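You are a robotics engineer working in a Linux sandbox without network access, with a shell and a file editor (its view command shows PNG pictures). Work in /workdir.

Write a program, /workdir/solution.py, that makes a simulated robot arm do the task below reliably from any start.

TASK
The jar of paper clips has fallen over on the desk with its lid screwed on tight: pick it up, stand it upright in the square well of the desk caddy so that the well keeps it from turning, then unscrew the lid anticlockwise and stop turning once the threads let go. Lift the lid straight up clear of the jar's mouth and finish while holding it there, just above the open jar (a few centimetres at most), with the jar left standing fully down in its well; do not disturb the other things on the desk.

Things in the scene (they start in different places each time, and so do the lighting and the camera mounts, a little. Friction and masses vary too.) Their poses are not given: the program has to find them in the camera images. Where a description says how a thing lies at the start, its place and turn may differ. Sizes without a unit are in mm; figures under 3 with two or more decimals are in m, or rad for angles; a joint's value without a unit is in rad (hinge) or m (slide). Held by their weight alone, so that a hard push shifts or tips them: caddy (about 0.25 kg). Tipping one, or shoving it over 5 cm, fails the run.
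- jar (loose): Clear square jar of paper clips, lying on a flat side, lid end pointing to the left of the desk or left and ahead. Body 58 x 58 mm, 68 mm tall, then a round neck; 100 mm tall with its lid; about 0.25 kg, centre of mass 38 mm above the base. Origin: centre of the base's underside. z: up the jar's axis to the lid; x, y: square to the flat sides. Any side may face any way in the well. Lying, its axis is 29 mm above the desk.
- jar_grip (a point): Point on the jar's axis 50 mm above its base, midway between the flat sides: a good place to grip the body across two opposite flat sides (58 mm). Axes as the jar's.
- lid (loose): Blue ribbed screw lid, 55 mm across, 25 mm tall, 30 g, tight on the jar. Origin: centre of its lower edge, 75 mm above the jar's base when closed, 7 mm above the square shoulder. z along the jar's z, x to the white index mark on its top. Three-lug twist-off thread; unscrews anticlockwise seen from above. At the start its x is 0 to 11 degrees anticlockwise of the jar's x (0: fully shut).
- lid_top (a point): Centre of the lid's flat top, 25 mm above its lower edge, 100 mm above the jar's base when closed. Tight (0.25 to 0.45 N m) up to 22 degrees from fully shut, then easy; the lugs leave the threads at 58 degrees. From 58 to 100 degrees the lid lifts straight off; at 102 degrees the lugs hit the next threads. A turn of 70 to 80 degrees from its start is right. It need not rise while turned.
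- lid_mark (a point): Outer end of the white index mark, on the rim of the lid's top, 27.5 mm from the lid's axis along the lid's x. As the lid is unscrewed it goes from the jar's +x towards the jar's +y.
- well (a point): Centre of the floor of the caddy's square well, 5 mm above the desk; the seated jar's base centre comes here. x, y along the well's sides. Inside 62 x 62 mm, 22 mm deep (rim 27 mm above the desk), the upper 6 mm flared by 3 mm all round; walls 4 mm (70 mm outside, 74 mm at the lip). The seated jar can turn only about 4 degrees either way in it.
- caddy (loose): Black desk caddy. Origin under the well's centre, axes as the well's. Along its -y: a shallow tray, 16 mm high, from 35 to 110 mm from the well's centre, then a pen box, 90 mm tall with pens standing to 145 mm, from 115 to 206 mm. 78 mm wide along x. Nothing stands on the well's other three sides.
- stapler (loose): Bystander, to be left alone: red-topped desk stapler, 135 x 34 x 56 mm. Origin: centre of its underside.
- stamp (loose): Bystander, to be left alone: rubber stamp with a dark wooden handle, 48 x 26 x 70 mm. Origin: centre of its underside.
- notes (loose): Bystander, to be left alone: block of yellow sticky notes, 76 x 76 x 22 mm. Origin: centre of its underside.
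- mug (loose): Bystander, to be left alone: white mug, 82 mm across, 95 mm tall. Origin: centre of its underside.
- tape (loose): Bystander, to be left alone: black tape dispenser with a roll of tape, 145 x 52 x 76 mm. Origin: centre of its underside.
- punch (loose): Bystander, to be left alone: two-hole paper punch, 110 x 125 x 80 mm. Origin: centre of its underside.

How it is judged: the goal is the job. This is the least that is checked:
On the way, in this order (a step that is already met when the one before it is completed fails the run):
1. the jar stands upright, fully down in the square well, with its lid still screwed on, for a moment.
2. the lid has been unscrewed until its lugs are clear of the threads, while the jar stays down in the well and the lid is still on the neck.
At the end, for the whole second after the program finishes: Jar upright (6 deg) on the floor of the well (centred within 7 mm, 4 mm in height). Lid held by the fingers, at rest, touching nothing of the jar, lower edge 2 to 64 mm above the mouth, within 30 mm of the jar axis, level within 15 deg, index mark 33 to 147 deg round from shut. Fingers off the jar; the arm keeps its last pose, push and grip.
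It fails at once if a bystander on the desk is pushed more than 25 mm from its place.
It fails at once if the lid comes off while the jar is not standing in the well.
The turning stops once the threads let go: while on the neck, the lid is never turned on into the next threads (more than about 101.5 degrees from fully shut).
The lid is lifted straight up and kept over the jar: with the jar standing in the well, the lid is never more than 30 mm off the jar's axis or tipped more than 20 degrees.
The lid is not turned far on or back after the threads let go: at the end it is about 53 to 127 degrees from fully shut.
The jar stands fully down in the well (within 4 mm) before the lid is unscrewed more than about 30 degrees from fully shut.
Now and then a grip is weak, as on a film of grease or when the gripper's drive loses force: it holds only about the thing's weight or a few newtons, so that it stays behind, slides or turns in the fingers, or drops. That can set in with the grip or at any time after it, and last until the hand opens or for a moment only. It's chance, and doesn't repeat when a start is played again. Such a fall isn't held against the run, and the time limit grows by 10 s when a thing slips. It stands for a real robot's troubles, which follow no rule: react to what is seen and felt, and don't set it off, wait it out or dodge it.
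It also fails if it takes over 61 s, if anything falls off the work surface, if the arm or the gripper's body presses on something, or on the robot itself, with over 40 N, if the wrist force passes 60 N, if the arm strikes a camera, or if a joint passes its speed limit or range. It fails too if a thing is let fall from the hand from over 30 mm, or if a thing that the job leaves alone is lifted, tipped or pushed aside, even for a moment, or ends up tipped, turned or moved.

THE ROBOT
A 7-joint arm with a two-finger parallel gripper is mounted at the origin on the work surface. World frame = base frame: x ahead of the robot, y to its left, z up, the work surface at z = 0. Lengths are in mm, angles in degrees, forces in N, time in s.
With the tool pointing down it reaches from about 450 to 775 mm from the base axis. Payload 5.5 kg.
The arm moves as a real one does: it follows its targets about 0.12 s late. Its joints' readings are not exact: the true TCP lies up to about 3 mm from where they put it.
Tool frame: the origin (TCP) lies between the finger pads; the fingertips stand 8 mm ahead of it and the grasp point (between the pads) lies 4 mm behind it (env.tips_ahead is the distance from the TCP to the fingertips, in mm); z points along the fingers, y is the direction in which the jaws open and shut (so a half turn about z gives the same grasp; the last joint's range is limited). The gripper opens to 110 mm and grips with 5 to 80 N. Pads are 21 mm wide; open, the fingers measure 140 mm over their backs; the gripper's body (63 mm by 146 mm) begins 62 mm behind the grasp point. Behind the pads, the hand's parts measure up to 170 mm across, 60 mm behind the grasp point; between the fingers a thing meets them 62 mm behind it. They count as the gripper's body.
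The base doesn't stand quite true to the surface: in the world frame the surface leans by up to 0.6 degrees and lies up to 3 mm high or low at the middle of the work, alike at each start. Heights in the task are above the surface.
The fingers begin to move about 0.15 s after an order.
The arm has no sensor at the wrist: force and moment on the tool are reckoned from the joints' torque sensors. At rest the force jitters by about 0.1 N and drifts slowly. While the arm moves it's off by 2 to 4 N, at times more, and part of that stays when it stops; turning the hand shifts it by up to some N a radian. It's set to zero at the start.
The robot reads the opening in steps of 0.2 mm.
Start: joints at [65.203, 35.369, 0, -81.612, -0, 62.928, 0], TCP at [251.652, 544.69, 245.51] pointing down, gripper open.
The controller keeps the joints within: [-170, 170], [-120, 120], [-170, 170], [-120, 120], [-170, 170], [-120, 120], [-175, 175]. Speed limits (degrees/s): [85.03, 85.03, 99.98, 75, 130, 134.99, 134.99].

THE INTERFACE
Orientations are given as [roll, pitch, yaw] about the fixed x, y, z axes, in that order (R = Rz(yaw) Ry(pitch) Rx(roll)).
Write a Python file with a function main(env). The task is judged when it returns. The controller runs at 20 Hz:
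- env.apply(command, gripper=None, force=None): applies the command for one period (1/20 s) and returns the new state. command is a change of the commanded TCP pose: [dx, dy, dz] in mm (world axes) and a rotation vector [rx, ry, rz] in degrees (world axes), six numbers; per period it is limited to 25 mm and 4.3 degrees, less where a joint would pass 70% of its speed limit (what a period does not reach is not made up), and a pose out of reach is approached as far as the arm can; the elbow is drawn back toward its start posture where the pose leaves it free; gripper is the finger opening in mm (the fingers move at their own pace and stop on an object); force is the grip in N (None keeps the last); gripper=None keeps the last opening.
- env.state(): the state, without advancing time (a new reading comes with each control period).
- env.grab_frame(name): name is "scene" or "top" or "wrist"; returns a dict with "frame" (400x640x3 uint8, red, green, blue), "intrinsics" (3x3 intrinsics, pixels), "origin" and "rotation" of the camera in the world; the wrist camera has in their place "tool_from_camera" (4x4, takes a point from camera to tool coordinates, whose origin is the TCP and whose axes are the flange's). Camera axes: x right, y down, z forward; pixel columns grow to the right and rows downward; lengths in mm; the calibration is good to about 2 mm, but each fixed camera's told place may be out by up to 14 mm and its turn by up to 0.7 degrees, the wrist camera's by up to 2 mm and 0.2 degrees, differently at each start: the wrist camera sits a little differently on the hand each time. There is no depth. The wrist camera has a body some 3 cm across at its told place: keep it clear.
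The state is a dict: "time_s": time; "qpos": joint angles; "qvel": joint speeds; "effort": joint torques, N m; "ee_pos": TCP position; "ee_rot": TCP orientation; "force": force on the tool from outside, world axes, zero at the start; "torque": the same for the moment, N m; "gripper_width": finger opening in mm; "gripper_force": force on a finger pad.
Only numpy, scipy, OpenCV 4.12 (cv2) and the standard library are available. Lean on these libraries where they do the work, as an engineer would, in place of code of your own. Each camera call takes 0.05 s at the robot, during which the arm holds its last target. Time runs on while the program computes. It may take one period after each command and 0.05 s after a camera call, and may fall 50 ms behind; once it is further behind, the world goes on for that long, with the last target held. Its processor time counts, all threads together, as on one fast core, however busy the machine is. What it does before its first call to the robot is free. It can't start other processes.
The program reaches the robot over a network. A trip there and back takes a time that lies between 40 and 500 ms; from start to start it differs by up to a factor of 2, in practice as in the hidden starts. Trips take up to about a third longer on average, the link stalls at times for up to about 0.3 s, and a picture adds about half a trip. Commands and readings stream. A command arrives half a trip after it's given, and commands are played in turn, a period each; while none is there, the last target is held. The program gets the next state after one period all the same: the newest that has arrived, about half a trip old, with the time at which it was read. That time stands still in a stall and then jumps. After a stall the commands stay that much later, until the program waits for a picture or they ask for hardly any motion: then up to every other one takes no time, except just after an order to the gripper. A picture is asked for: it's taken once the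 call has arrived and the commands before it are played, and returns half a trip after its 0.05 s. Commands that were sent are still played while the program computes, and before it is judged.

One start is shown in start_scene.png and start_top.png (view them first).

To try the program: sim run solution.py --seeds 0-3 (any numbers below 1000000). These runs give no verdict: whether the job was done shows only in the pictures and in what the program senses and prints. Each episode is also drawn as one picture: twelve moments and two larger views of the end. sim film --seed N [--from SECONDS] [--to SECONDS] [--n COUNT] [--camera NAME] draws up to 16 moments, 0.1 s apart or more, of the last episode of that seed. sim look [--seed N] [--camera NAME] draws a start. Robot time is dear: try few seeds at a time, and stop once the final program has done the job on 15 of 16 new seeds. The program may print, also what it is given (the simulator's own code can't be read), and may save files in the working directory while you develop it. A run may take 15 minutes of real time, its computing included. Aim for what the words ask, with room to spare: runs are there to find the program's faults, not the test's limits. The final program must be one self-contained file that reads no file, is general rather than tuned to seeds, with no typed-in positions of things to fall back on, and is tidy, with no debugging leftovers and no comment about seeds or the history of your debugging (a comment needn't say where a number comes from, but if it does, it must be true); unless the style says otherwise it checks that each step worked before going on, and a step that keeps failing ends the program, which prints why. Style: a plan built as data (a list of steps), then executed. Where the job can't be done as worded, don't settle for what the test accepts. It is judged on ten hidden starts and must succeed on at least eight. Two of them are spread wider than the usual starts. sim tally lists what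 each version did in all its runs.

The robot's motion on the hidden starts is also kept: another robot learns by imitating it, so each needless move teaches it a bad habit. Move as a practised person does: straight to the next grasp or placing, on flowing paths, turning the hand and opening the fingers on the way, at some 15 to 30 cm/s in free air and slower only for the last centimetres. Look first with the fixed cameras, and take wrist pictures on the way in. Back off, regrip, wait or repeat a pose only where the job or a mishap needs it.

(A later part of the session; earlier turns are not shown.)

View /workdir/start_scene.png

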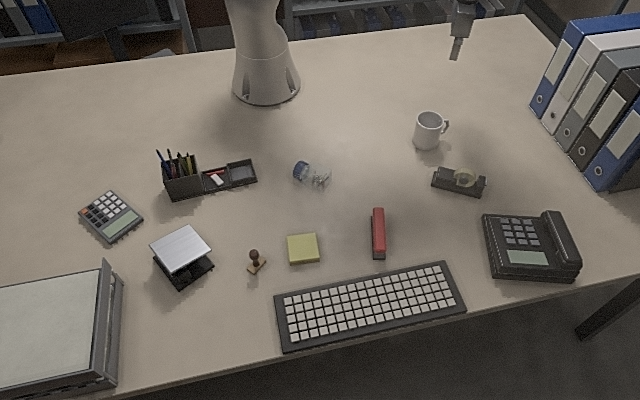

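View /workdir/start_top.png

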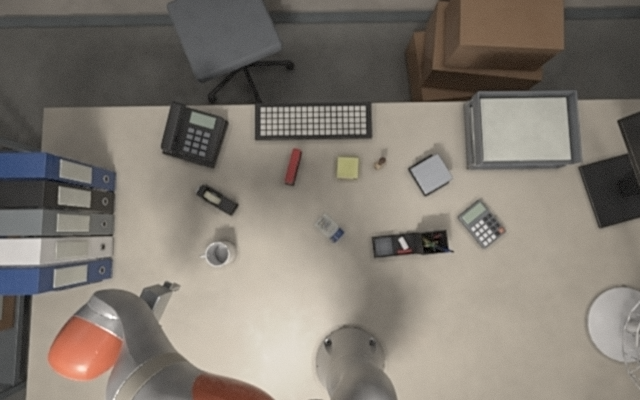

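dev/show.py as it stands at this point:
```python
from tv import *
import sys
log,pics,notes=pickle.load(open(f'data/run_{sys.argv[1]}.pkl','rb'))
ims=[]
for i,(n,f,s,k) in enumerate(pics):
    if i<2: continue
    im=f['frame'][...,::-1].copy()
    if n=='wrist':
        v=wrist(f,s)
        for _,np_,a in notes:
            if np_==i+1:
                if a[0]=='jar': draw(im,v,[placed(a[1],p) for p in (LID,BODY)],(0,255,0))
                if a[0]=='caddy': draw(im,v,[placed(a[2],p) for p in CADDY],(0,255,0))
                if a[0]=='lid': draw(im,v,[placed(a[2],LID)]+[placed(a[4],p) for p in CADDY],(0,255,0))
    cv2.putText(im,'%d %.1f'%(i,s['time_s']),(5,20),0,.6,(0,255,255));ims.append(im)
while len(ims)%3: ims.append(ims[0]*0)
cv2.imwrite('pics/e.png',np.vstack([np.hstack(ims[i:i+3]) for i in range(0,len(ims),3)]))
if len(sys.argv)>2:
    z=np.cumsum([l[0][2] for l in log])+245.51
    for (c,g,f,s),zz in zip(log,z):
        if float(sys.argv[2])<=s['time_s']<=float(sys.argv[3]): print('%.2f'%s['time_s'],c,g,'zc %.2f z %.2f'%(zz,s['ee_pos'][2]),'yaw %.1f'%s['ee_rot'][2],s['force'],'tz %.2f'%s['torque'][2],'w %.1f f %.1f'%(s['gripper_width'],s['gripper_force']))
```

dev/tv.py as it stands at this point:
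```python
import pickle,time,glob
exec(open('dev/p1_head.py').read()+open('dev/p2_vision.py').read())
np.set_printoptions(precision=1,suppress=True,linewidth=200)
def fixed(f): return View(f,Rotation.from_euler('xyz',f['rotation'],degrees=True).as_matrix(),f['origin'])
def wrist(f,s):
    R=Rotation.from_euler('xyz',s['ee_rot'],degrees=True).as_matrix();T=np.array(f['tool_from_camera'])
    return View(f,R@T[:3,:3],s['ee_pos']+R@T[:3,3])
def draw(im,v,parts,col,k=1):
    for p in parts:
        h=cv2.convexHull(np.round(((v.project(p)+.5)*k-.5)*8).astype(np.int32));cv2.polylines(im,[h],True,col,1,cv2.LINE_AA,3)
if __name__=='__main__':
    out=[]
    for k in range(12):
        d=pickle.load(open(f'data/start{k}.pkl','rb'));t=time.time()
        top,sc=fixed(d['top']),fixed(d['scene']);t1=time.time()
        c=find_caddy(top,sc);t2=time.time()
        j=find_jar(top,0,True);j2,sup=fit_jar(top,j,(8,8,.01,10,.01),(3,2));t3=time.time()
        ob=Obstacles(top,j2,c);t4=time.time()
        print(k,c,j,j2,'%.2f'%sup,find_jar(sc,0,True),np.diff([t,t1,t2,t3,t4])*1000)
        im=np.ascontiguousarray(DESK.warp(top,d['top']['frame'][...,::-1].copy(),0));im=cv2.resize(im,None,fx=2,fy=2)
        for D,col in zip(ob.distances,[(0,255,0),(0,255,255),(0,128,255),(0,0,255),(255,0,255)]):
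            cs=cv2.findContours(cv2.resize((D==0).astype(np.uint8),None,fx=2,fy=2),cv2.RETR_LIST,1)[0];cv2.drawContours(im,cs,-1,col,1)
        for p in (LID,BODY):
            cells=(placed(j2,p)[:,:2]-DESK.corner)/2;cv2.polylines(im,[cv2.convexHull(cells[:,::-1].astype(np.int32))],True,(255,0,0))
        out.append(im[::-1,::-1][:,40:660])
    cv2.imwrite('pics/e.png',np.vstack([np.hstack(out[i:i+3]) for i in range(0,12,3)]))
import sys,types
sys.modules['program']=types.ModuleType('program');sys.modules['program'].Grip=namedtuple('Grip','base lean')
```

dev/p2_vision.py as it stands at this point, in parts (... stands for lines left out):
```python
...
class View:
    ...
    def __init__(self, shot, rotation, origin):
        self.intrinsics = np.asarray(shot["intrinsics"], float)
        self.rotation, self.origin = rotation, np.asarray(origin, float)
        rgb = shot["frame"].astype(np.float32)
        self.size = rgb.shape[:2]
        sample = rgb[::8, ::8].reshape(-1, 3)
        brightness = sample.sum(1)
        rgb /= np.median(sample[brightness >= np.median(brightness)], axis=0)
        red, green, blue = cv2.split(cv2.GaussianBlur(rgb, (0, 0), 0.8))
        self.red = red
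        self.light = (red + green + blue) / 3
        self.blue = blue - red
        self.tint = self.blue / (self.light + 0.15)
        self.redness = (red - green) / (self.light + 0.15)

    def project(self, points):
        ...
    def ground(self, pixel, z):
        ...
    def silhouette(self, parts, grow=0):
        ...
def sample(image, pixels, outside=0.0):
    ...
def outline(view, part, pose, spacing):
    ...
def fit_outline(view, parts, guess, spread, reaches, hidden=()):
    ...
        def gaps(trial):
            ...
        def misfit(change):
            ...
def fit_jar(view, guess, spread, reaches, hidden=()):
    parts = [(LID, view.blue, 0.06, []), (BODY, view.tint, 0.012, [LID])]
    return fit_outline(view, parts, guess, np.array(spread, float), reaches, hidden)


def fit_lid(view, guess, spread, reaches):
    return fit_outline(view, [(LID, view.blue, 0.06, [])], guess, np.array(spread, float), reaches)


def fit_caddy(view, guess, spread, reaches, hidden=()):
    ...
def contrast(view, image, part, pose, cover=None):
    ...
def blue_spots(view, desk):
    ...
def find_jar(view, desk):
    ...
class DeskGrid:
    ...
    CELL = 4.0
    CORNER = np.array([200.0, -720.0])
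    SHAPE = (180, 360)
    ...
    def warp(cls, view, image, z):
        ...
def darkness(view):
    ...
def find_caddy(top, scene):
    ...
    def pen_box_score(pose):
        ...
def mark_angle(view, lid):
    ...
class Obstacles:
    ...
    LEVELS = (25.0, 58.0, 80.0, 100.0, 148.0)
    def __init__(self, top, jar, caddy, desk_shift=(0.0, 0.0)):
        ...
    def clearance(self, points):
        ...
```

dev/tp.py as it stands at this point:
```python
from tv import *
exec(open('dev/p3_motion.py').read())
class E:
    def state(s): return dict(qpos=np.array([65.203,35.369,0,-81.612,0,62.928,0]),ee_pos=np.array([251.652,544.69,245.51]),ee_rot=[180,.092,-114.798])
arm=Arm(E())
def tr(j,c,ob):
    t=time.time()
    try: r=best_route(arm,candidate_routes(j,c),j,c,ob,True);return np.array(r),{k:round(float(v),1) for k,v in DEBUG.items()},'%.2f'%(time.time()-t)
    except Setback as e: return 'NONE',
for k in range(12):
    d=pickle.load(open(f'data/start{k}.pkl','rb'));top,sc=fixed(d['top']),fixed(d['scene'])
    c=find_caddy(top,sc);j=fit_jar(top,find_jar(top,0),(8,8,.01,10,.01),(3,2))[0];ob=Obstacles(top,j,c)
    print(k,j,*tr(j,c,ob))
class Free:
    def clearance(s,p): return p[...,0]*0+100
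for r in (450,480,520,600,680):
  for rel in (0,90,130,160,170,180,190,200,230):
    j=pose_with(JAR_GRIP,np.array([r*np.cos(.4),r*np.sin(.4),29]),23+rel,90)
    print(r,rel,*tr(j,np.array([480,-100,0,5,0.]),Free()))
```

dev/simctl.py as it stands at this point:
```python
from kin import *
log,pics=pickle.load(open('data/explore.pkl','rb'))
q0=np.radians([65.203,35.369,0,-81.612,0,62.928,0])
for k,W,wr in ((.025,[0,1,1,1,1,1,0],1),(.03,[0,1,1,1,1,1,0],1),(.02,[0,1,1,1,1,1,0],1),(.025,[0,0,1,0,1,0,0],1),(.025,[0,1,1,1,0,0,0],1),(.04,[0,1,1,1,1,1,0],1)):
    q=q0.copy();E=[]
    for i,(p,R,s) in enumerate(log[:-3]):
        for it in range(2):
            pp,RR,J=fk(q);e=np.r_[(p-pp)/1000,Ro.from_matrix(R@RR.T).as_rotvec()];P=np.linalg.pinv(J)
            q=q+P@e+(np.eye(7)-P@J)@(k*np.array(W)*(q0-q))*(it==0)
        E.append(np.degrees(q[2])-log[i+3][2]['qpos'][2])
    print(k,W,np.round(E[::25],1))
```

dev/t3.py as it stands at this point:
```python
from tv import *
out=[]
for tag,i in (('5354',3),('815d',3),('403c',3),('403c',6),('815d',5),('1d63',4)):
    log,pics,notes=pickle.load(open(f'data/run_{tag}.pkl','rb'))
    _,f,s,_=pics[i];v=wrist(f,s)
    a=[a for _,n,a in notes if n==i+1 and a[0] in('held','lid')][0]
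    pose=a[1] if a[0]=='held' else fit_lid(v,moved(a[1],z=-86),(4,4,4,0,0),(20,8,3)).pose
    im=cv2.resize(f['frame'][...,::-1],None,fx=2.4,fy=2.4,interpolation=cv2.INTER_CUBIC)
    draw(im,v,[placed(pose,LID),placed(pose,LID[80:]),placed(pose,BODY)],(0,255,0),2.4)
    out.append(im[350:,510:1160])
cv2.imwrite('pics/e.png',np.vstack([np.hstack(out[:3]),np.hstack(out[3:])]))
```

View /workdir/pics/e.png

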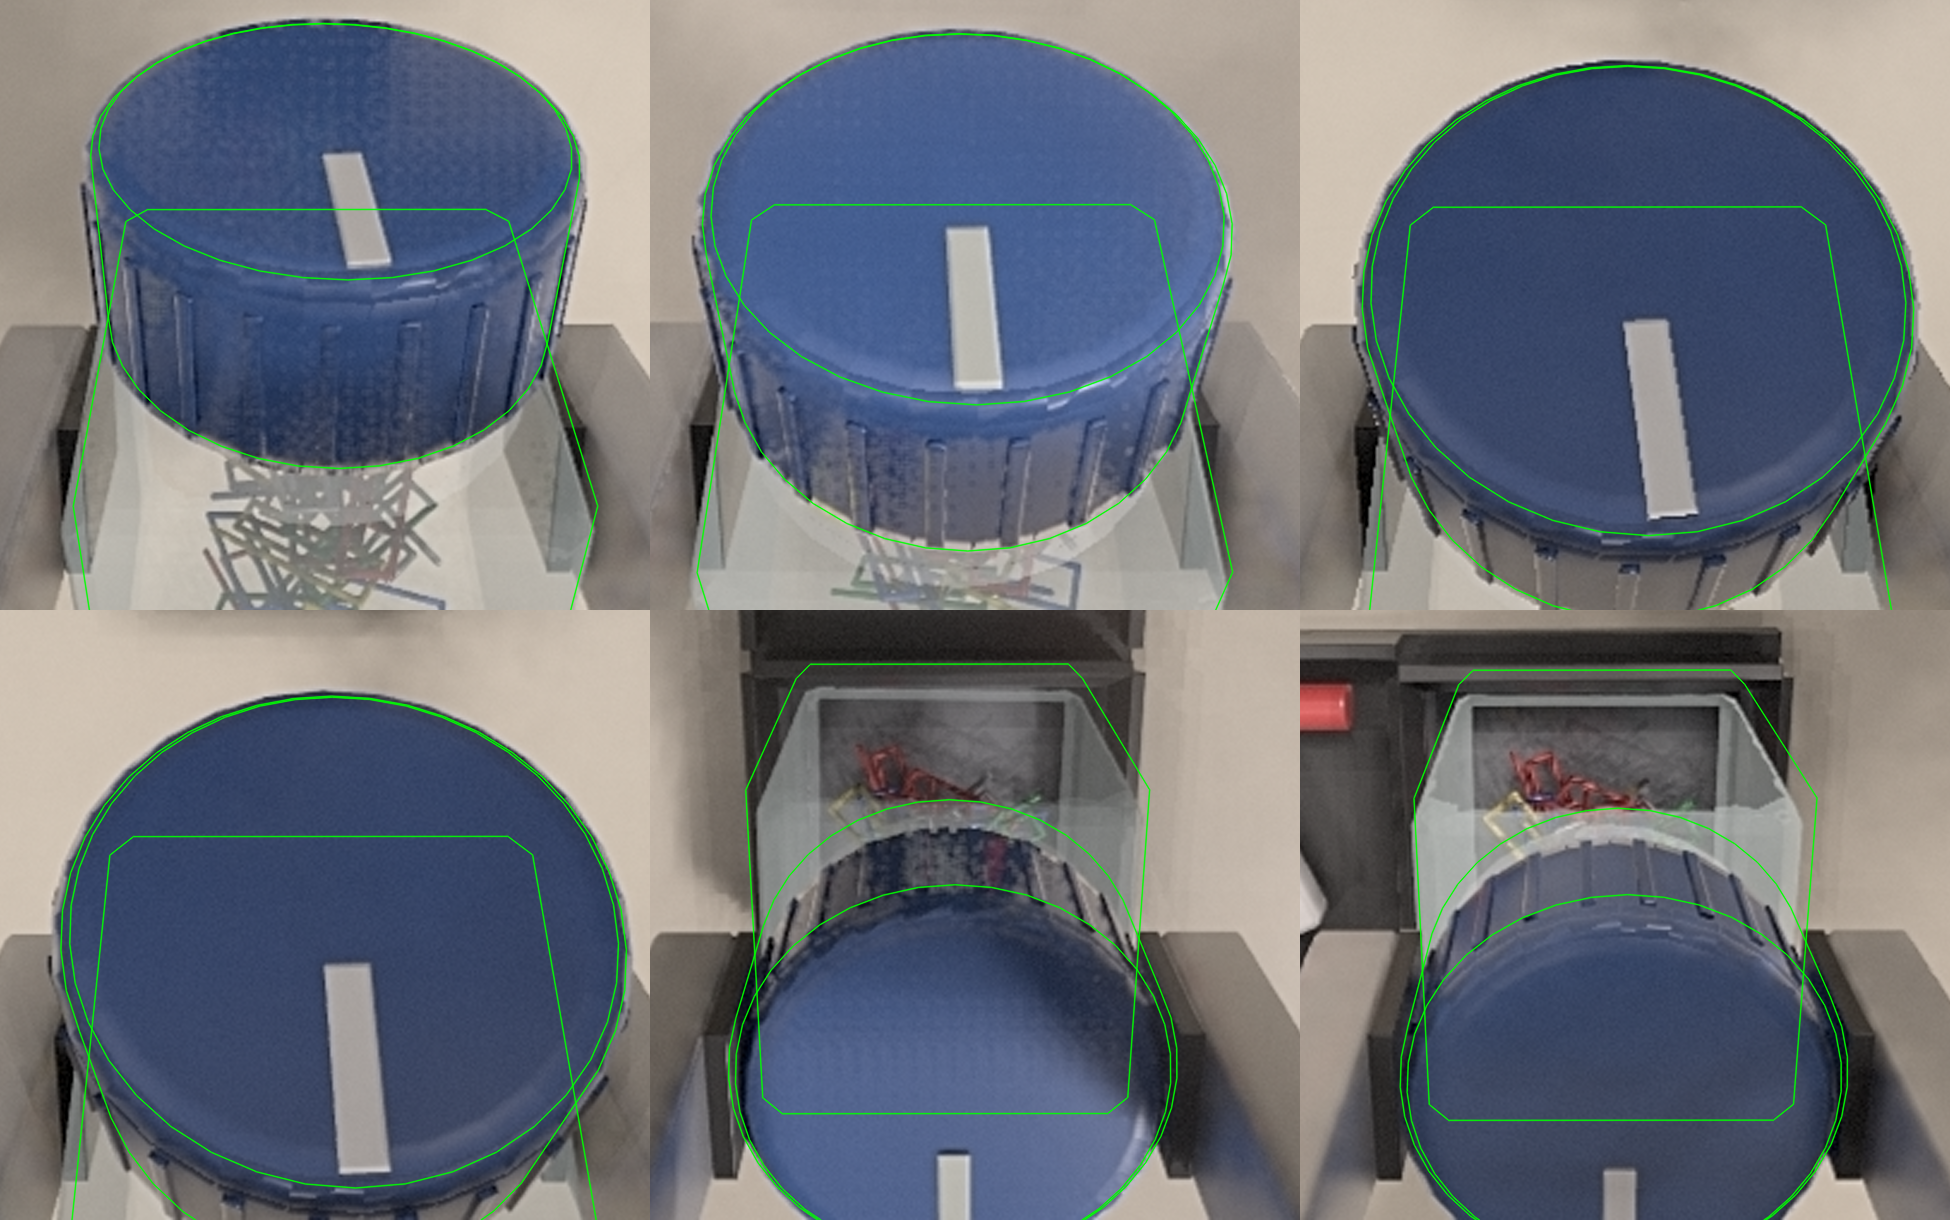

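```bash
cd /workdir; python3 - <<'E'
s=open('dev/p2_vision.py').read()
s=s.replace('''        self.blue = blue - red
        self.tint = self.blue / (self.light + 0.15)
''','''        self.tint = (blue - red) / (self.light + 0.15)
        self.lid = blue - 1.7 * red  # blue or dark: the lid's glossy side shows little colour
''').replace("view.blue, 0.06","view.lid, 0.1")
open('dev/p2_vision.py','w').write(s)
E
cat > dev/cal.py <<'E'
import tv
from tv import *
src=open('dev/p2_vision.py').read().replace("    doubt = spread *","    STORE[:]=[edges[np.abs(gaps(pose))<3]]\n    doubt = spread *")
STORE=[];exec(src)
exec(open('dev/p3_motion.py').read())
def hand_of(s):
    h=Rotation.from_euler('xyz',s['ee_rot'],degrees=True).as_matrix()@TOOL_IN_HAND
    return np.r_[s['ee_pos'],np.degrees(np.arctan2(-h[0,1],h[1,1])),np.degrees(np.arctan2(-h[2,0],h[2,2]))]
def sdist(v,parts,E):
    out=[]
    for P in parts:
        uv=v.project(P);i=cv2.convexHull(uv.astype(np.float32),returnPoints=False)[:,0];a=uv[i];d=np.roll(a,-1,0)-a
        n=d[:,::-1]*(1,-1)/(np.linalg.norm(d,axis=1)[:,None]+1e-9);out.append(((E[:,None]-a)*n).sum(2).max(1))
    return np.min(out,0)
E
cat > dev/cal_caddy.py <<'E'
from cal import *
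obs=[]
log,pics=pickle.load(open('data/explore.pkl','rb'))
for i in (2,3,6,7):
    v=wrist(*pics[i][:2]);h=hand_of(pics[i][1])
    f=fit_caddy(v,np.array([590.6,-188.6,3,.2,0]),(10,10,3,3,0),(12,6,3),[placed(h,x) for x in fingers(110)]);print(i,f);obs.append((0,0,v,STORE[0],f.pose))
g=1
for e,(tag,idx) in enumerate((('4ed0',(3,4,5,6)),('5354',(3,5,6,8)),('815d',(3,5,7)),('2a81',(3,7)),('1d63',(3,4)))):
    log,pics,notes=pickle.load(open(f'data/run_{tag}.pkl','rb'))
    for i in idx:
        _,f,s,_=pics[i];v=wrist(f,s);h=hand_of(s);N={a[0]:a for _,n,a in notes if n==i+1}
        if 'lid' in N: c=N['lid'][4];j=moved(h,z=-86)
        else: c=N['caddy'][2];j=Grip.intended(-h[4]/.45).jar(h)
        f=fit_caddy(v,c,(10,10,3,3,0),(6,3),[placed(j,LID),placed(j,BODY)]+[placed(h,x) for x in fingers(58)]);print(tag,i,f,h[2]);obs.append((e+1,g,v,STORE[0],f.pose));g+=1
def model(m):
    pw,pf,ph,lip,lh,tw,th=m
    return [box((-pw,pw),(-206,pf),(0,ph)),box((-35,35),(-35,35),(4,21)),np.vstack([box((-34,34),(-34,34),(21,)),box((-lip,lip),(-lip,lip),(lh,))]),box((-tw,tw),(-112,-35),(0,th)),PEN_BOX]
m0=np.array([39,39,4,37,27,39,16.]);G=g
x0=np.r_[m0,np.full(6,3.),np.array([[o[4][[0,1,3]] for o in obs if o[1]==k][0] for k in range(G)]).ravel()]
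def res(x):
    P=model(x[:7]);z=x[7:13];xy=x[13:].reshape(-1,3)
    return np.concatenate([sdist(v,[placed(np.array([*xy[g,:2],z[e],xy[g,2],0]),p) for p in P],E) for e,g,v,E,_ in obs]+[(x[:7]-m0)*1.])
r=least_squares(res,x0,loss='cauchy',f_scale=.5,max_nfev=25)
print(np.round(r.x[:7],2).tolist(),r.x[7:13],np.median(np.abs(r.fun)),np.median(np.abs(res(x0))));print(r.x[13:].reshape(-1,3))
E
python3 dev/cal_caddy.py
```

```bash
cd /workdir; cat > dev/cal_lid.py <<'E'
from cal import *
obs=[]
for tag in ('4ed0','5354','815d','403c','548a','2a81','1d63'):
    log,pics,notes=pickle.load(open(f'data/run_{tag}.pkl','rb'))
    lean=[a for _,n,a in notes if a[0]=='route'][1][1][0]
    for i in range(2,min(7,len(pics))):
        n,f,s,_=pics[i]
        if n!='wrist':continue
        v=wrist(f,s);h=hand_of(s);N={a[0]:a for _,n,a in notes[::-1] if n==i+1}
        if 'lid' in N: j=moved(h,z=-86);k='grip'
        elif i==2: j=N['jar'][1];k='look'
        elif i==3: j=Grip.intended(lean).jar(h);k='held%d'%lean
        else: continue
        f=fit_lid(v,j,(4,4,4,0,0),(20,8,3));E=STORE[0];fr=fit_lid(v,f.pose,(30,30,30,0,15),(8,4,3))
        print(tag,i,k,f.pose,(f.pose-j)[:3]@frame(h),'%.2f'%f.support,'tilt %.1f'%(fr.pose[4]-j[4]));obs.append((k,v,E,f.pose))
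def model(m):
    rw,rr,zt,rt,zr,zb=m
    return np.vstack([ring(rw,zb),ring(rr,77),ring(rr,zr),ring(rw,zt),ring(rt,100)])
m0=np.array([27.5,28,98.5,25.5,95,75])
x0=np.r_[m0,np.array([o[3][:3] for o in obs]).ravel()]
def res(x):
    P=model(x[:6]);p=x[6:].reshape(-1,3)
    return np.concatenate([sdist(v,[placed(np.r_[p[i],q[3:]],P)],E) for i,(k,v,E,q) in enumerate(obs)]+[(x[:6]-m0)*[30,1,1,1,1,1]])
r=least_squares(res,x0,loss='cauchy',f_scale=.5,max_nfev=25)
print(np.round(r.x[:6],2).tolist(),np.median(np.abs(r.fun)))
E
python3 dev/cal_lid.py
```

```text
2 Fit(pose=array([ 576.1, -173. ,   27.3,   -0.1,    0. ]), support=np.float64(0.6329787234042553), doubt=np.float64(0.43055268316887246))
3 Fit(pose=array([ 575.6, -176.8,   25.3,    0.1,    0. ]), support=np.float64(0.6526315789473685), doubt=np.float64(0.33269516224022405))
6 Fit(pose=array([ 590.6, -190. ,    0.4,    0.1,    0. ]), support=np.float64(0.9746192893401016), doubt=np.float64(0.7449051854854385))
7 Fit(pose=array([ 590.6, -189.4,    1.1,    0.1,    0. ]), support=np.float64(0.9494949494949495), doubt=np.float64(0.543923157442913))
4ed0 3 Fit(pose=array([ 590.6, -188.6,    6. ,    0.2,   -0. ]), support=np.float64(0.993006993006993), doubt=np.float64(0.09621179340281324)) 126.76732093531854
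4ed0 4 Fit(pose=array([ 591.4, -188.7,    4.7,   -0.2,   -0. ]), support=np.float64(0.98989898989899), doubt=np.float64(10.009886981513164)) 95.68328875235665
4ed0 5 Fit(pose=array([ 591.1, -188.9,    3.5,    0.4,   -0. ]), support=np.float64(0.9949494949494949), doubt=np.float64(0.07401260755778974)) 94.66860673539914
4ed0 6 Fit(pose=array([ 591.4, -188.9,    4. ,    0.1,   -0. ]), support=np.float64(0.9955357142857143), doubt=np.float64(0.08399286190359095)) 135.64586359675306
5354 3 Fit(pose=array([458.1,  36.3,   5.1, -17.6,  -0. ]), support=np.float64(0.9830508474576272), doubt=np.float64(0.14941050429259375)) 92.66749972709884
5354 5 Fit(pose=array([460.4,  39.7,   4.4, -17.8,  -0. ]), support=np.float64(0.9576271186440678), doubt=np.float64(0.14487601709289943)) 96.68820750870651
5354 6 Fit(pose=array([461.5,  39.2,   5. , -18.1,  -0. ]), support=np.float64(0.98989898989899), doubt=np.float64(9.510272510585857)) 94.76264727968395
5354 8 Fit(pose=array([461.3,  38. ,   4.1, -17.7,  -0. ]), support=np.float64(0.9788359788359788), doubt=np.float64(0.0731564281684672)) 94.77755323369232
815d 3 Fit(pose=array([ 591.9, -220.8,    4.8,    0.8,   -0. ]), support=np.float64(0.9813084112149533), doubt=np.float64(0.1411999837176171)) 104.52338884338704
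815d 5 Fit(pose=array([ 593.3, -220.8,    4.4,    0.7,    0. ]), support=np.float64(0.9797979797979798), doubt=np.float64(10.009587427467286)) 91.83979341846903
815d 7 Fit(pose=array([ 594. , -220.4,    5.8,    0.8,   -0. ]), support=np.float64(0.9928057553956835), doubt=np.float64(0.10002550650374774)) 128.92069849290039
2a81 3 Fit(pose=array([549. , -83.3,   5. ,  -9.6,  -0. ]), support=np.float64(0.9433962264150944), doubt=np.float64(0.11250187138986437)) 118.8796788920416
2a81 7 Fit(pose=array([549.4, -82.5,   5.2,  -9.5,  -0. ]), support=np.float64(0.986013986013986), doubt=np.float64(0.09711409332199629)) 129.2722306722309
1d63 3 Fit(pose=array([417.8, -90.5,   6.4,  11.5,   0. ]), support=np.float64(0.7752293577981652), doubt=np.float64(0.37673758634846155)) 121.11378773613188
1d63 4 Fit(pose=array([418.4, -91.4,   5. ,  11.4,  -0. ]), support=np.float64(0.9896907216494846), doubt=np.float64(0.08189154326117921)) 91.92310745396789
[39.1, 39.19, 4.84, 37.33, 26.93, 39.24, 15.68] [1.1 3.4 3.4 3.2 2.7 4.4] 0.1610412400903266 0.7496079503696957
[[ 591.3 -189.4   -0.3]
 [ 590.5 -189.3    0.2]
 [ 591.3 -193.7   -0.2]
 [ 590.9 -189.1    0.4]
 [ 591.1 -189.     0.2]
 [ 457.7   35.4  -17.7]
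 [ 460.2   39.1  -17.8]
 [ 465.7   52.1  -18.1]
 [ 461.    37.9  -17.7]
 [ 591.9 -221.6    0.8]
 [ 593.3 -224.4    0.7]
 [ 593.9 -221.1    0.7]
 [ 548.8  -84.    -9.6]
 [ 549.1  -83.2   -9.6]
 [ 417.2  -90.7   11.5]
 [ 418.8  -91.5   11.4]]
```

```text
4ed0 2 look [412.  192.1  28.2 310.6  90. ] [-0.9 -0.  -3.5] 0.78 tilt 0.5
4ed0 3 held50 [587.  -46.7  83.5 -89.1  27.5] [-1.3 -0.4 -0.3] 0.88 tilt -0.6
4ed0 4 grip [ 590.8 -190.     7.7  -89.8   -0. ] [ 0.8 -0.2 -2. ] 0.75 tilt -1.3
4ed0 5 grip [ 591.9 -189.7    6.1   -7.7   -0.1] [ 0.2 -0.2 -2.5] 0.87 tilt -2.3
4ed0 6 grip [ 590.9 -189.4   47.    -7.5   -0. ] [-0.  -0.2 -2.7] 0.82 tilt -2.3
5354 2 look [506.1 218.3  31.5 164.   90. ] [-0.1 -0.7  1.1] 0.95 tilt -2.2
5354 3 held75 [ 514.1  213.4   56.5 -107.4   41.3] [ 0.2 -1.6 -0.7] 0.95 tilt 0.8
5354 6 grip [ 459.3   38.4    8.9 -107.8    0. ] [ 1.7 -0.7  0.2] 0.72 tilt -0.5
815d 2 look [469.5 315.2  28.7 174.3  90. ] [-0.   0.1 -2.2] 0.76 tilt -0.2
815d 3 held65 [583.9 -43.9  66.  -87.7  35.8] [-0.4  1.   0.5] 0.83 tilt -0.6
815d 5 grip [ 593.4 -219.2    6.5  -89.3   -0. ] [-2.6  1.4  0.7] 0.67 tilt 17.2
403c 2 look [502.8 143.   26.1 295.7  90. ] [-0.  -0.2 -3.1] 0.78 tilt 1.2
403c 3 held55 [455.6  97.1  73.8 -94.1  30.3] [-1.5 -1.   2.2] 0.89 tilt 1.5
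548a 2 look [542.5  24.5  27.  110.3  90. ] [-0.6 -0.2 -0.9] 0.83 tilt 0.9
548a 3 held50 [ 618.6  -27.1   76.1 -170.    27.5] [-1.1 -0.6  1.5] 0.94 tilt 1.1
2a81 2 look [430.8 373.2  27.6 287.3  90. ] [ 0.5 -0.1 -1.2] 0.85 tilt 1.1
2a81 3 held50 [571.9  75.6  76.3 -99.2  27.5] [-1.1 -0.   0.3] 0.92 tilt -0.7
2a81 5 grip [548.9 -82.3   6.6 -99.5   0. ] [-1.6 -0.5  0.4] 0.70 tilt 17.3
1d63 2 look [436.3 191.8  27.3  53.   90. ] [-0.6 -0.2 -4.4] 0.78 tilt 1.2
1d63 3 held50 [ 567.4  -48.4   77.2 -167.1   27.5] [-1.9 -1.4 -0.8] 0.92 tilt 0.5
1d63 4 grip [ 420.8  -89.     8.2 -168.6   -0. ] [-3.8 -0.6  2.2] 0.75 tilt -6.0
[27.6, 27.6, 98.36, 25.08, 94.98, 74.53] 0.38785008039918534
```

```bash
cd /workdir; python3 dev/show.py 403c 7.8 8.8; echo; python3 dev/show.py 5354 9.2 10.2; echo;python3 dev/show.py 5354 12.9 14.2;echo; python3 dev/show.py 5354 16.2 17.2;echo; python3 dev/show.py 815d 9.3 10.6; sim film --seed 2 --from 7.7 --to 9.6 --n 12 --camera wrist
```

```text
7.83 [-0.3 -3.6 -4.3 -1.2  0.1 -0. ] None zc 99.89 z 114.08 yaw 85.8 [-3.   0.2 -1.2] tz 0.11 w 58.1 f 14.0
7.88 [-0.2 -2.3 -4.2 -0.7  0.1 -0. ] None zc 95.65 z 111.02 yaw 85.8 [-3.2 -0.  -2.8] tz 0.12 w 58.1 f 14.0
7.92 [-0.1 -1.4 -4.1 -0.3  0.  -0. ] None zc 91.59 z 107.45 yaw 85.8 [-3.4  0.  -2.6] tz 0.13 w 58.1 f 14.0
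7.97 [-0.  -0.6 -3.7 -0.   0.  -0. ] None zc 87.91 z 104.19 yaw 85.9 [-2.5  0.  -2.5] tz 0.11 w 58.1 f 14.0
8.02 [-0.  -0.2 -3.2  0.   0.   0. ] None zc 84.67 z 100.09 yaw 85.9 [-2.2 -0.1 -2.7] tz 0.09 w 58.1 f 14.0
8.07 [-0.  -0.1 -2.9  0.   0.   0. ] None zc 81.73 z 95.35 yaw 85.9 [-3.8  1.7 -1.3] tz 0.24 w 58.1 f 14.0
8.12 [ 0.   0.  -2.7  0.   0.   0. ] None zc 79.06 z 91.44 yaw 85.9 [-3.8  0.8 -1.5] tz 0.16 w 58.1 f 14.0
8.18 [ 0.   0.  -2.5  0.   0.   0. ] None zc 76.55 z 87.94 yaw 85.9 [-3.7  0.5 -3. ] tz 0.15 w 58.1 f 14.0
8.22 [ 0.   0.  -2.4  0.   0.   0. ] None zc 74.14 z 84.73 yaw 85.9 [-3.7  0.2 -3.1] tz 0.10 w 58.1 f 14.0
8.28 [ 0.   0.  -2.2  0.   0.   0. ] None zc 71.92 z 81.77 yaw 85.9 [-3.7  0.6 -2.2] tz 0.15 w 58.1 f 14.0
8.32 [ 0.  0. -2.  0.  0.  0.] None zc 69.91 z 79.06 yaw 85.8 [-2.9  0.9 -3. ] tz 0.10 w 58.1 f 14.0
8.38 [ 0.   0.  -1.8  0.   0.   0. ] None zc 68.16 z 76.51 yaw 85.8 [-3.4  0.9 -2.2] tz 0.14 w 58.1 f 14.0
8.42 [ 0.   0.  -1.5  0.   0.   0. ] None zc 66.67 z 74.52 yaw 85.8 [-1.9  0.5 -2.6] tz 0.07 w 58.1 f 14.0
8.47 [ 0.   0.  -1.2  0.   0.   0. ] None zc 65.44 z 71.94 yaw 85.8 [-1.7  0.5 -1.9] tz 0.10 w 58.1 f 14.0
8.53 [ 0.  0. -1.  0.  0.  0.] None zc 64.44 z 70.03 yaw 85.8 [-2.7 -2.   6. ] tz 0.14 w 58.1 f 14.0
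8.56 [ 0.  -0.   5.6 -0.   0.   0. ] None zc 70.07 z 69.04 yaw 85.8 [-3.8 -2.4  6.8] tz 0.06 w 57.8 f 14.0
8.62 [0. 0. 0. 0. 0. 0.] None zc 70.07 z 67.39 yaw 85.8 [-3.7 -3.3  7.7] tz 0.06 w 57.8 f 14.0
8.67 [0. 0. 0. 0. 0. 0.] None zc 70.07 z 66.32 yaw 85.8 [-3.1 -2.4  4.6] tz 0.08 w 57.8 f 14.0
8.72 [0. 0. 0. 0. 0. 0.] None zc 70.07 z 67.39 yaw 85.9 [-3.   0.4 -3. ] tz 0.08 w 57.8 f 14.0
8.78 [0. 0. 0. 0. 0. 0.] None zc 70.07 z 68.76 yaw 85.8 [-2.5 -0.1 -2.7] tz 0.05 w 57.8 f 14.0

9.20 [-1.7 -5.3 -3.3 -2.1  0.7 -0. ] None zc 104.74 z 111.75 yaw 72.2 [ -1.3 -11.2   5. ] tz 0.80 w 57.8 f 14.0
9.26 [-1.2 -3.9 -3.7 -1.6  0.5 -0. ] None zc 101.02 z 109.81 yaw 72.2 [ -1.6 -10.5   5.6] tz 0.72 w 57.8 f 14.0
9.30 [-0.8 -2.6 -3.9 -1.1  0.3 -0. ] None zc 97.11 z 107.88 yaw 72.1 [ -0.8 -10.7   3.9] tz 0.80 w 57.8 f 14.0
9.36 [-0.5 -1.6 -3.9 -0.6  0.2 -0. ] None zc 93.19 z 104.38 yaw 72.1 [ 0.4 -9.2  2.9] tz 0.86 w 57.8 f 14.0
9.41 [-0.3 -0.8 -3.7 -0.1  0.  -0. ] None zc 89.46 z 100.88 yaw 72.0 [ -2.5 -10.7   3.2] tz 0.59 w 57.8 f 14.0
9.45 [-0.1 -0.3 -3.3  0.   0.   0. ] None zc 86.13 z 97.78 yaw 72.0 [ -1.7 -10.3   3.5] tz 0.68 w 57.8 f 14.0
9.45 [-0.  -0.1 -3.   0.   0.   0. ] None zc 83.14 z 97.78 yaw 72.0 [ -1.7 -10.3   3.5] tz 0.68 w 57.8 f 14.0
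9.55 [ 0.   0.  -2.7  0.   0.   0. ] None zc 80.41 z 90.45 yaw 72.0 [ -1.5 -10.2   3. ] tz 0.71 w 57.8 f 14.0
9.61 [ 0.   0.  -2.5  0.   0.   0. ] None zc 77.87 z 87.49 yaw 72.0 [ -1.7 -10.4   4.9] tz 0.69 w 57.8 f 14.0
9.66 [ 0.   0.  -2.4  0.   0.   0. ] None zc 75.44 z 85.27 yaw 71.9 [ -1.7 -11.    5.5] tz 0.77 w 57.8 f 14.0
9.70 [ 0.   0.  -2.3  0.   0.   0. ] None zc 73.17 z 83.21 yaw 71.9 [ -1.1 -11.    4.8] tz 0.86 w 57.8 f 14.0
9.76 [ 0.   0.  -2.1  0.   0.   0. ] None zc 71.12 z 80.22 yaw 71.9 [ -0.9 -10.6   4.7] tz 0.85 w 57.8 f 14.0
9.81 [ 0.   0.  -1.8  0.   0.   0. ] None zc 69.31 z 77.73 yaw 71.9 [ -0.5 -10.6   5.6] tz 0.92 w 57.8 f 14.0
9.86 [ 0.   0.  -1.5  0.   0.   0. ] None zc 67.76 z 75.38 yaw 71.9 [ -1.4 -10.2   6.3] tz 0.78 w 57.8 f 14.0
9.89 [ 0.   0.  -1.3  0.   0.   0. ] None zc 66.47 z 73.88 yaw 71.9 [ -1.7 -11.4   6.7] tz 0.79 w 57.8 f 14.0
9.95 [ 0.  0. -1.  0.  0.  0.] None zc 65.42 z 71.95 yaw 71.8 [ -4.1 -13.9  17. ] tz 0.58 w 57.8 f 14.0
10.00 [-0.1 -0.1  6.6 -0.1  0.  -0.1] None zc 72.06 z 69.76 yaw 71.9 [ -1.8 -11.4   4.6] tz 0.77 w 57.8 f 14.0
10.06 [0. 0. 0. 0. 0. 0.] None zc 72.06 z 67.82 yaw 71.9 [-1.5 -9.8  5.2] tz 0.67 w 57.8 f 14.0
10.11 [0. 0. 0. 0. 0. 0.] None zc 72.06 z 66.92 yaw 71.9 [-1.5 -8.7  2.4] tz 0.64 w 57.8 f 14.0
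10.16 [0. 0. 0. 0. 0. 0.] None zc 72.06 z 68.54 yaw 71.9 [-0.6 -9.1  5.4] tz 0.75 w 57.8 f 14.0
10.20 [0. 0. 0. 0. 0. 0.] None zc 72.06 z 70.19 yaw 71.8 [-1.  -9.9  5. ] tz 0.76 w 57.8 f 14.0

12.94 [-0.4 -1.3 -3.9 -0.4  0.1 -0. ] None zc 89.29 z 101.39 yaw 72.3 [ -0.9 -10.6   3.9] tz 0.83 w 57.8 f 14.0
13.00 [-0.2 -0.6 -3.6 -0.   0.  -0. ] None zc 85.67 z 97.10 yaw 72.4 [-0.2 -8.9  4.3] tz 0.76 w 57.8 f 14.0
13.05 [-0.1 -0.2 -3.2  0.   0.   0. ] None zc 82.47 z 93.27 yaw 72.4 [-0.2 -9.6  3.9] tz 0.84 w 57.8 f 14.0
13.09 [-0.  -0.1 -2.9  0.   0.   0. ] None zc 79.55 z 90.14 yaw 72.4 [-0.9 -8.9  4.1] tz 0.69 w 57.8 f 14.0
13.15 [ 0.   0.  -2.7  0.   0.   0. ] None zc 76.90 z 86.06 yaw 72.4 [-0.3 -9.1  4. ] tz 0.76 w 57.8 f 14.0
13.20 [ 0.   0.  -2.5  0.   0.   0. ] None zc 74.39 z 82.88 yaw 72.3 [-1.  -9.5  5. ] tz 0.73 w 57.8 f 14.0
13.23 [ 0.   0.  -2.4  0.   0.   0. ] None zc 72.00 z 80.90 yaw 72.3 [-0.8 -9.6  4.7] tz 0.77 w 57.8 f 14.0
13.30 [ 0.   0.  -2.2  0.   0.   0. ] None zc 69.79 z 77.24 yaw 72.3 [ -1.5 -10.6   4.3] tz 0.76 w 57.8 f 14.0
13.35 [ 0.  0. -2.  0.  0.  0.] None zc 67.80 z 74.69 yaw 72.3 [-2.1 -9.4  5.4] tz 0.58 w 57.8 f 14.0
13.39 [ 0.   0.  -1.7  0.   0.   0. ] None zc 66.07 z 72.69 yaw 72.3 [-1.8 -9.2  5.3] tz 0.58 w 57.8 f 14.0
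13.45 [ 0.   0.  -1.5  0.   0.   0. ] None zc 64.60 z 70.10 yaw 72.3 [-2.6 -7.9  5.2] tz 0.39 w 57.8 f 14.0
13.50 [ 0.   0.  -1.2  0.   0.   0. ] None zc 63.39 z 68.10 yaw 72.3 [-2.  -8.   5.3] tz 0.45 w 57.8 f 14.0
13.55 [ 0.  0. -1.  0.  0.  0.] None zc 62.41 z 66.35 yaw 72.3 [-1.6 -7.9  4.7] tz 0.51 w 57.8 f 14.0
13.59 [ 0.   0.  -0.8  0.   0.   0. ] None zc 61.62 z 65.08 yaw 72.3 [-0.8 -9.   5. ] tz 0.74 w 57.8 f 14.0
13.65 [ 0.   0.  -0.7  0.   0.   0. ] None zc 60.95 z 63.61 yaw 72.3 [ -1.1 -10.    4.1] tz 0.80 w 57.8 f 14.0
13.70 [ 0.   0.  -0.6  0.   0.   0. ] None zc 60.34 z 62.58 yaw 72.2 [-0.8 -9.8  4.6] tz 0.80 w 57.8 f 14.0
13.74 [ 0.   0.  -0.6  0.   0.   0. ] None zc 59.74 z 61.85 yaw 72.3 [ 0.1 -9.6  4.5] tz 0.91 w 57.8 f 14.0
13.80 [ 0.   0.  -0.6  0.   0.   0. ] None zc 59.14 z 60.98 yaw 72.3 [-0.  -9.3  4.8] tz 0.89 w 57.8 f 14.0
13.85 [ 0.   0.  -0.6  0.   0.   0. ] None zc 58.54 z 60.32 yaw 72.3 [-0.5 -9.   5.3] tz 0.77 w 57.8 f 14.0
13.89 [ 0.   0.  -0.6  0.   0.   0. ] None zc 57.94 z 59.80 yaw 72.3 [-0.6 -8.1  5.3] tz 0.66 w 57.8 f 14.0
13.94 [ 0.   0.  -0.6  0.   0.   0. ] None zc 57.34 z 59.20 yaw 72.3 [-1.6 -8.7  5.5] tz 0.60 w 57.8 f 14.0
14.00 [ 0.   0.  -0.5  0.   0.   0. ] None zc 56.83 z 58.91 yaw 72.2 [-2.5 -9.9 18.6] tz 0.49 w 57.8 f 14.0
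14.04 [ 0.   0.1  2.1 -0.   0.  -0. ] None zc 58.92 z 58.72 yaw 72.1 [ -3.6 -12.2  22.8] tz 0.47 w 57.8 f 14.0
14.09 [0. 0. 0. 0. 0. 0.] 76.0 zc 58.92 z 58.39 yaw 72.0 [ -2.9 -13.2  22.6] tz 0.62 w 57.8 f 14.0
14.14 [0. 0. 0. 0. 0. 0.] None zc 58.92 z 58.47 yaw 72.1 [ -2.6 -11.3  15. ] tz 0.53 w 57.8 f 14.0
14.20 [0. 0. 0. 0. 0. 0.] None zc 58.92 z 58.59 yaw 72.1 [-1.6 -8.8  6.8] tz 0.58 w 57.8 f 14.0

16.48 [ 0.   0.  -0.4  0.   0.   0. ] None zc 94.42 z 94.79 yaw 72.2 [ -3.3 -12.7  -1.4] tz 0.59 w 54.9 f 2.1
16.54 [ 0.   0.  -0.4  0.   0.   0. ] None zc 94.04 z 94.78 yaw 72.2 [ -3.4 -12.7  -1.3] tz 0.60 w 54.9 f 2.1
16.58 [0. 0. 0. 0. 0. 0.] None zc 94.04 z 94.73 yaw 72.2 [ -3.4 -12.6  -0.9] tz 0.62 w 54.9 f 2.1
16.64 [0. 0. 0. 0. 0. 0.] None zc 94.04 z 94.49 yaw 72.2 [ -3.8 -12.1  -0.9] tz 0.61 w 54.9 f 2.1
16.68 [0. 0. 0. 0. 0. 0.] None zc 94.04 z 94.29 yaw 72.2 [ -3.8 -12.4  -1.2] tz 0.60 w 54.9 f 2.1
16.74 [0. 0. 0. 0. 0. 0.] None zc 94.04 z 94.13 yaw 72.2 [ -3.7 -12.4  -1. ] tz 0.60 w 54.9 f 2.1
16.77 [0. 0. 0. 0. 0. 0.] None zc 94.04 z 94.09 yaw 72.2 [ -3.6 -12.3  -1.1] tz 0.62 w 54.9 f 2.1
16.84 [0. 0. 0. 0. 0. 0.] None zc 94.04 z 94.06 yaw 72.2 [ -3.5 -12.3  -1.3] tz 0.61 w 54.9 f 2.1
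16.89 [0. 0. 0. 0. 0. 0.] None zc 94.04 z 94.05 yaw 72.2 [ -3.5 -12.5  -1.2] tz 0.60 w 54.9 f 2.1
16.93 [0. 0. 0. 0. 0. 0.] None zc 94.04 z 94.05 yaw 72.2 [ -3.5 -12.4  -1. ] tz 0.60 w 54.9 f 2.1
16.99 [0. 0. 0. 0. 0. 0.] None zc 94.04 z 94.05 yaw 72.2 [ -3.6 -12.6  -1.1] tz 0.62 w 54.9 f 2.1
17.04 [0. 0. 0. 0. 0. 0.] None zc 94.04 z 94.04 yaw 72.2 [ -3.8 -12.6  -1. ] tz 0.61 w 54.9 f 2.1
17.07 [0. 0. 0. 0. 0. 0.] None zc 94.04 z 94.04 yaw 72.2 [ -3.7 -12.2  -1.2] tz 0.61 w 54.9 f 2.1
17.14 [0. 0. 0. 0. 0. 0.] None zc 94.04 z 94.04 yaw 72.2 [ -3.5 -12.3  -1.1] tz 0.60 w 54.9 f 2.1
17.19 [0. 0. 0. 0. 0. 0.] 76.0 zc 94.04 z 94.04 yaw 72.2 [ -3.6 -12.5  -1. ] tz 0.61 w 54.9 f 2.1

9.32 [ 0.  -0.1 -3.1  0.   0.   0. ] None zc 82.11 z 94.02 yaw 90.6 [-7.1  9.8 -6.7] tz 0.32 w 58.1 f 14.0
9.38 [ 0.  -0.  -2.8  0.   0.   0. ] None zc 79.30 z 90.21 yaw 90.6 [-6.9  7.6 -7.3] tz 0.27 w 58.1 f 14.0
9.43 [ 0.   0.  -2.6  0.   0.   0. ] None zc 76.71 z 86.71 yaw 90.6 [-7.1  7.8 -8.1] tz 0.24 w 58.1 f 14.0
9.47 [ 0.   0.  -2.5  0.   0.   0. ] None zc 74.24 z 83.51 yaw 90.6 [-6.   7.9 -7.1] tz 0.24 w 58.1 f 14.0
9.53 [ 0.   0.  -2.3  0.   0.   0. ] None zc 71.91 z 80.57 yaw 90.6 [-6.7  9.2 -6.5] tz 0.28 w 58.1 f 14.0
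9.57 [ 0.   0.  -2.1  0.   0.   0. ] None zc 69.77 z 77.86 yaw 90.6 [-6.3  9.6 -6. ] tz 0.27 w 58.1 f 14.0
9.62 [ 0.   0.  -1.9  0.   0.   0. ] None zc 67.87 z 75.32 yaw 90.5 [-6.4  9.1 -5.6] tz 0.26 w 58.1 f 14.0
9.68 [ 0.   0.  -1.6  0.   0.   0. ] None zc 66.24 z 72.93 yaw 90.5 [-5.9  9.3 -6.6] tz 0.26 w 58.1 f 14.0
9.72 [ 0.   0.  -1.4  0.   0.   0. ] None zc 64.86 z 70.72 yaw 90.5 [-6.5  9.3 -5.8] tz 0.28 w 58.1 f 14.0
9.77 [ 0.   0.  -1.1  0.   0.   0. ] None zc 63.73 z 69.04 yaw 90.5 [-7.7  9.  -5.6] tz 0.28 w 58.1 f 14.0
9.82 [ 0.   0.  -0.9  0.   0.   0. ] None zc 62.84 z 67.26 yaw 90.5 [-8.1  8.9 -6.3] tz 0.27 w 58.1 f 14.0
9.88 [ 0.   0.  -0.7  0.   0.   0. ] None zc 62.11 z 65.49 yaw 90.5 [-8.2  8.8 -7.2] tz 0.26 w 58.1 f 14.0
9.93 [ 0.   0.  -0.6  0.   0.   0. ] None zc 61.46 z 64.24 yaw 90.5 [-8.2  8.7 -7. ] tz 0.28 w 58.1 f 14.0
9.97 [ 0.   0.  -0.6  0.   0.   0. ] None zc 60.86 z 63.22 yaw 90.5 [-8.   8.3 -7.8] tz 0.25 w 58.1 f 14.0
10.03 [ 0.   0.  -0.6  0.   0.   0. ] None zc 60.26 z 62.38 yaw 90.5 [-7.7  8.4 -7.3] tz 0.25 w 58.1 f 14.0
10.07 [ 0.   0.  -0.6  0.   0.   0. ] None zc 59.66 z 61.65 yaw 90.5 [-7.   8.1 -6.8] tz 0.25 w 58.1 f 14.0
10.12 [ 0.   0.  -0.6  0.   0.   0. ] None zc 59.06 z 61.00 yaw 90.5 [-7.2  8.4 -6.3] tz 0.24 w 58.1 f 14.0
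10.18 [ 0.   0.  -0.6  0.   0.   0. ] None zc 58.46 z 60.39 yaw 90.5 [-6.2  8.2 -6.3] tz 0.23 w 58.1 f 14.0
10.22 [ 0.   0.  -0.6  0.   0.   0. ] None zc 57.90 z 59.88 yaw 90.5 [-5.9  8.  -7.1] tz 0.23 w 58.1 f 14.0
10.28 [ 0.   0.  -0.5  0.   0.   0. ] None zc 57.42 z 59.17 yaw 90.5 [-6.4  7.9 -7. ] tz 0.24 w 58.1 f 14.0
10.32 [ 0.   0.  -0.4  0.   0.   0. ] None zc 57.02 z 58.57 yaw 90.5 [-6.6  8.2 -6.3] tz 0.25 w 58.1 f 14.0
10.38 [ 0.   0.  -0.3  0.   0.   0. ] None zc 56.72 z 58.02 yaw 90.5 [-6.3  8.2 -6.6] tz 0.24 w 58.1 f 14.0
10.43 [ 0.   0.  -0.2  0.   0.   0. ] None zc 56.49 z 57.51 yaw 90.5 [-6.3  8.4 -6.3] tz 0.24 w 58.1 f 14.0
10.47 [ 0.   0.  -0.1  0.   0.   0. ] None zc 56.36 z 57.15 yaw 90.5 [-6.   8.7 -6.3] tz 0.25 w 58.1 f 14.0
10.53 [ 0.   0.  -0.1  0.   0.   0. ] None zc 56.31 z 56.74 yaw 90.5 [-6.2  9.1 -6.1] tz 0.25 w 58.1 f 14.0
10.57 [0. 0. 0. 0. 0. 0.] None zc 56.31 z 56.48 yaw 90.5 [-6.1  9.  -6.4] tz 0.26 w 58.1 f 14.0
picture: /workdir/pics/part_0_2.png
```

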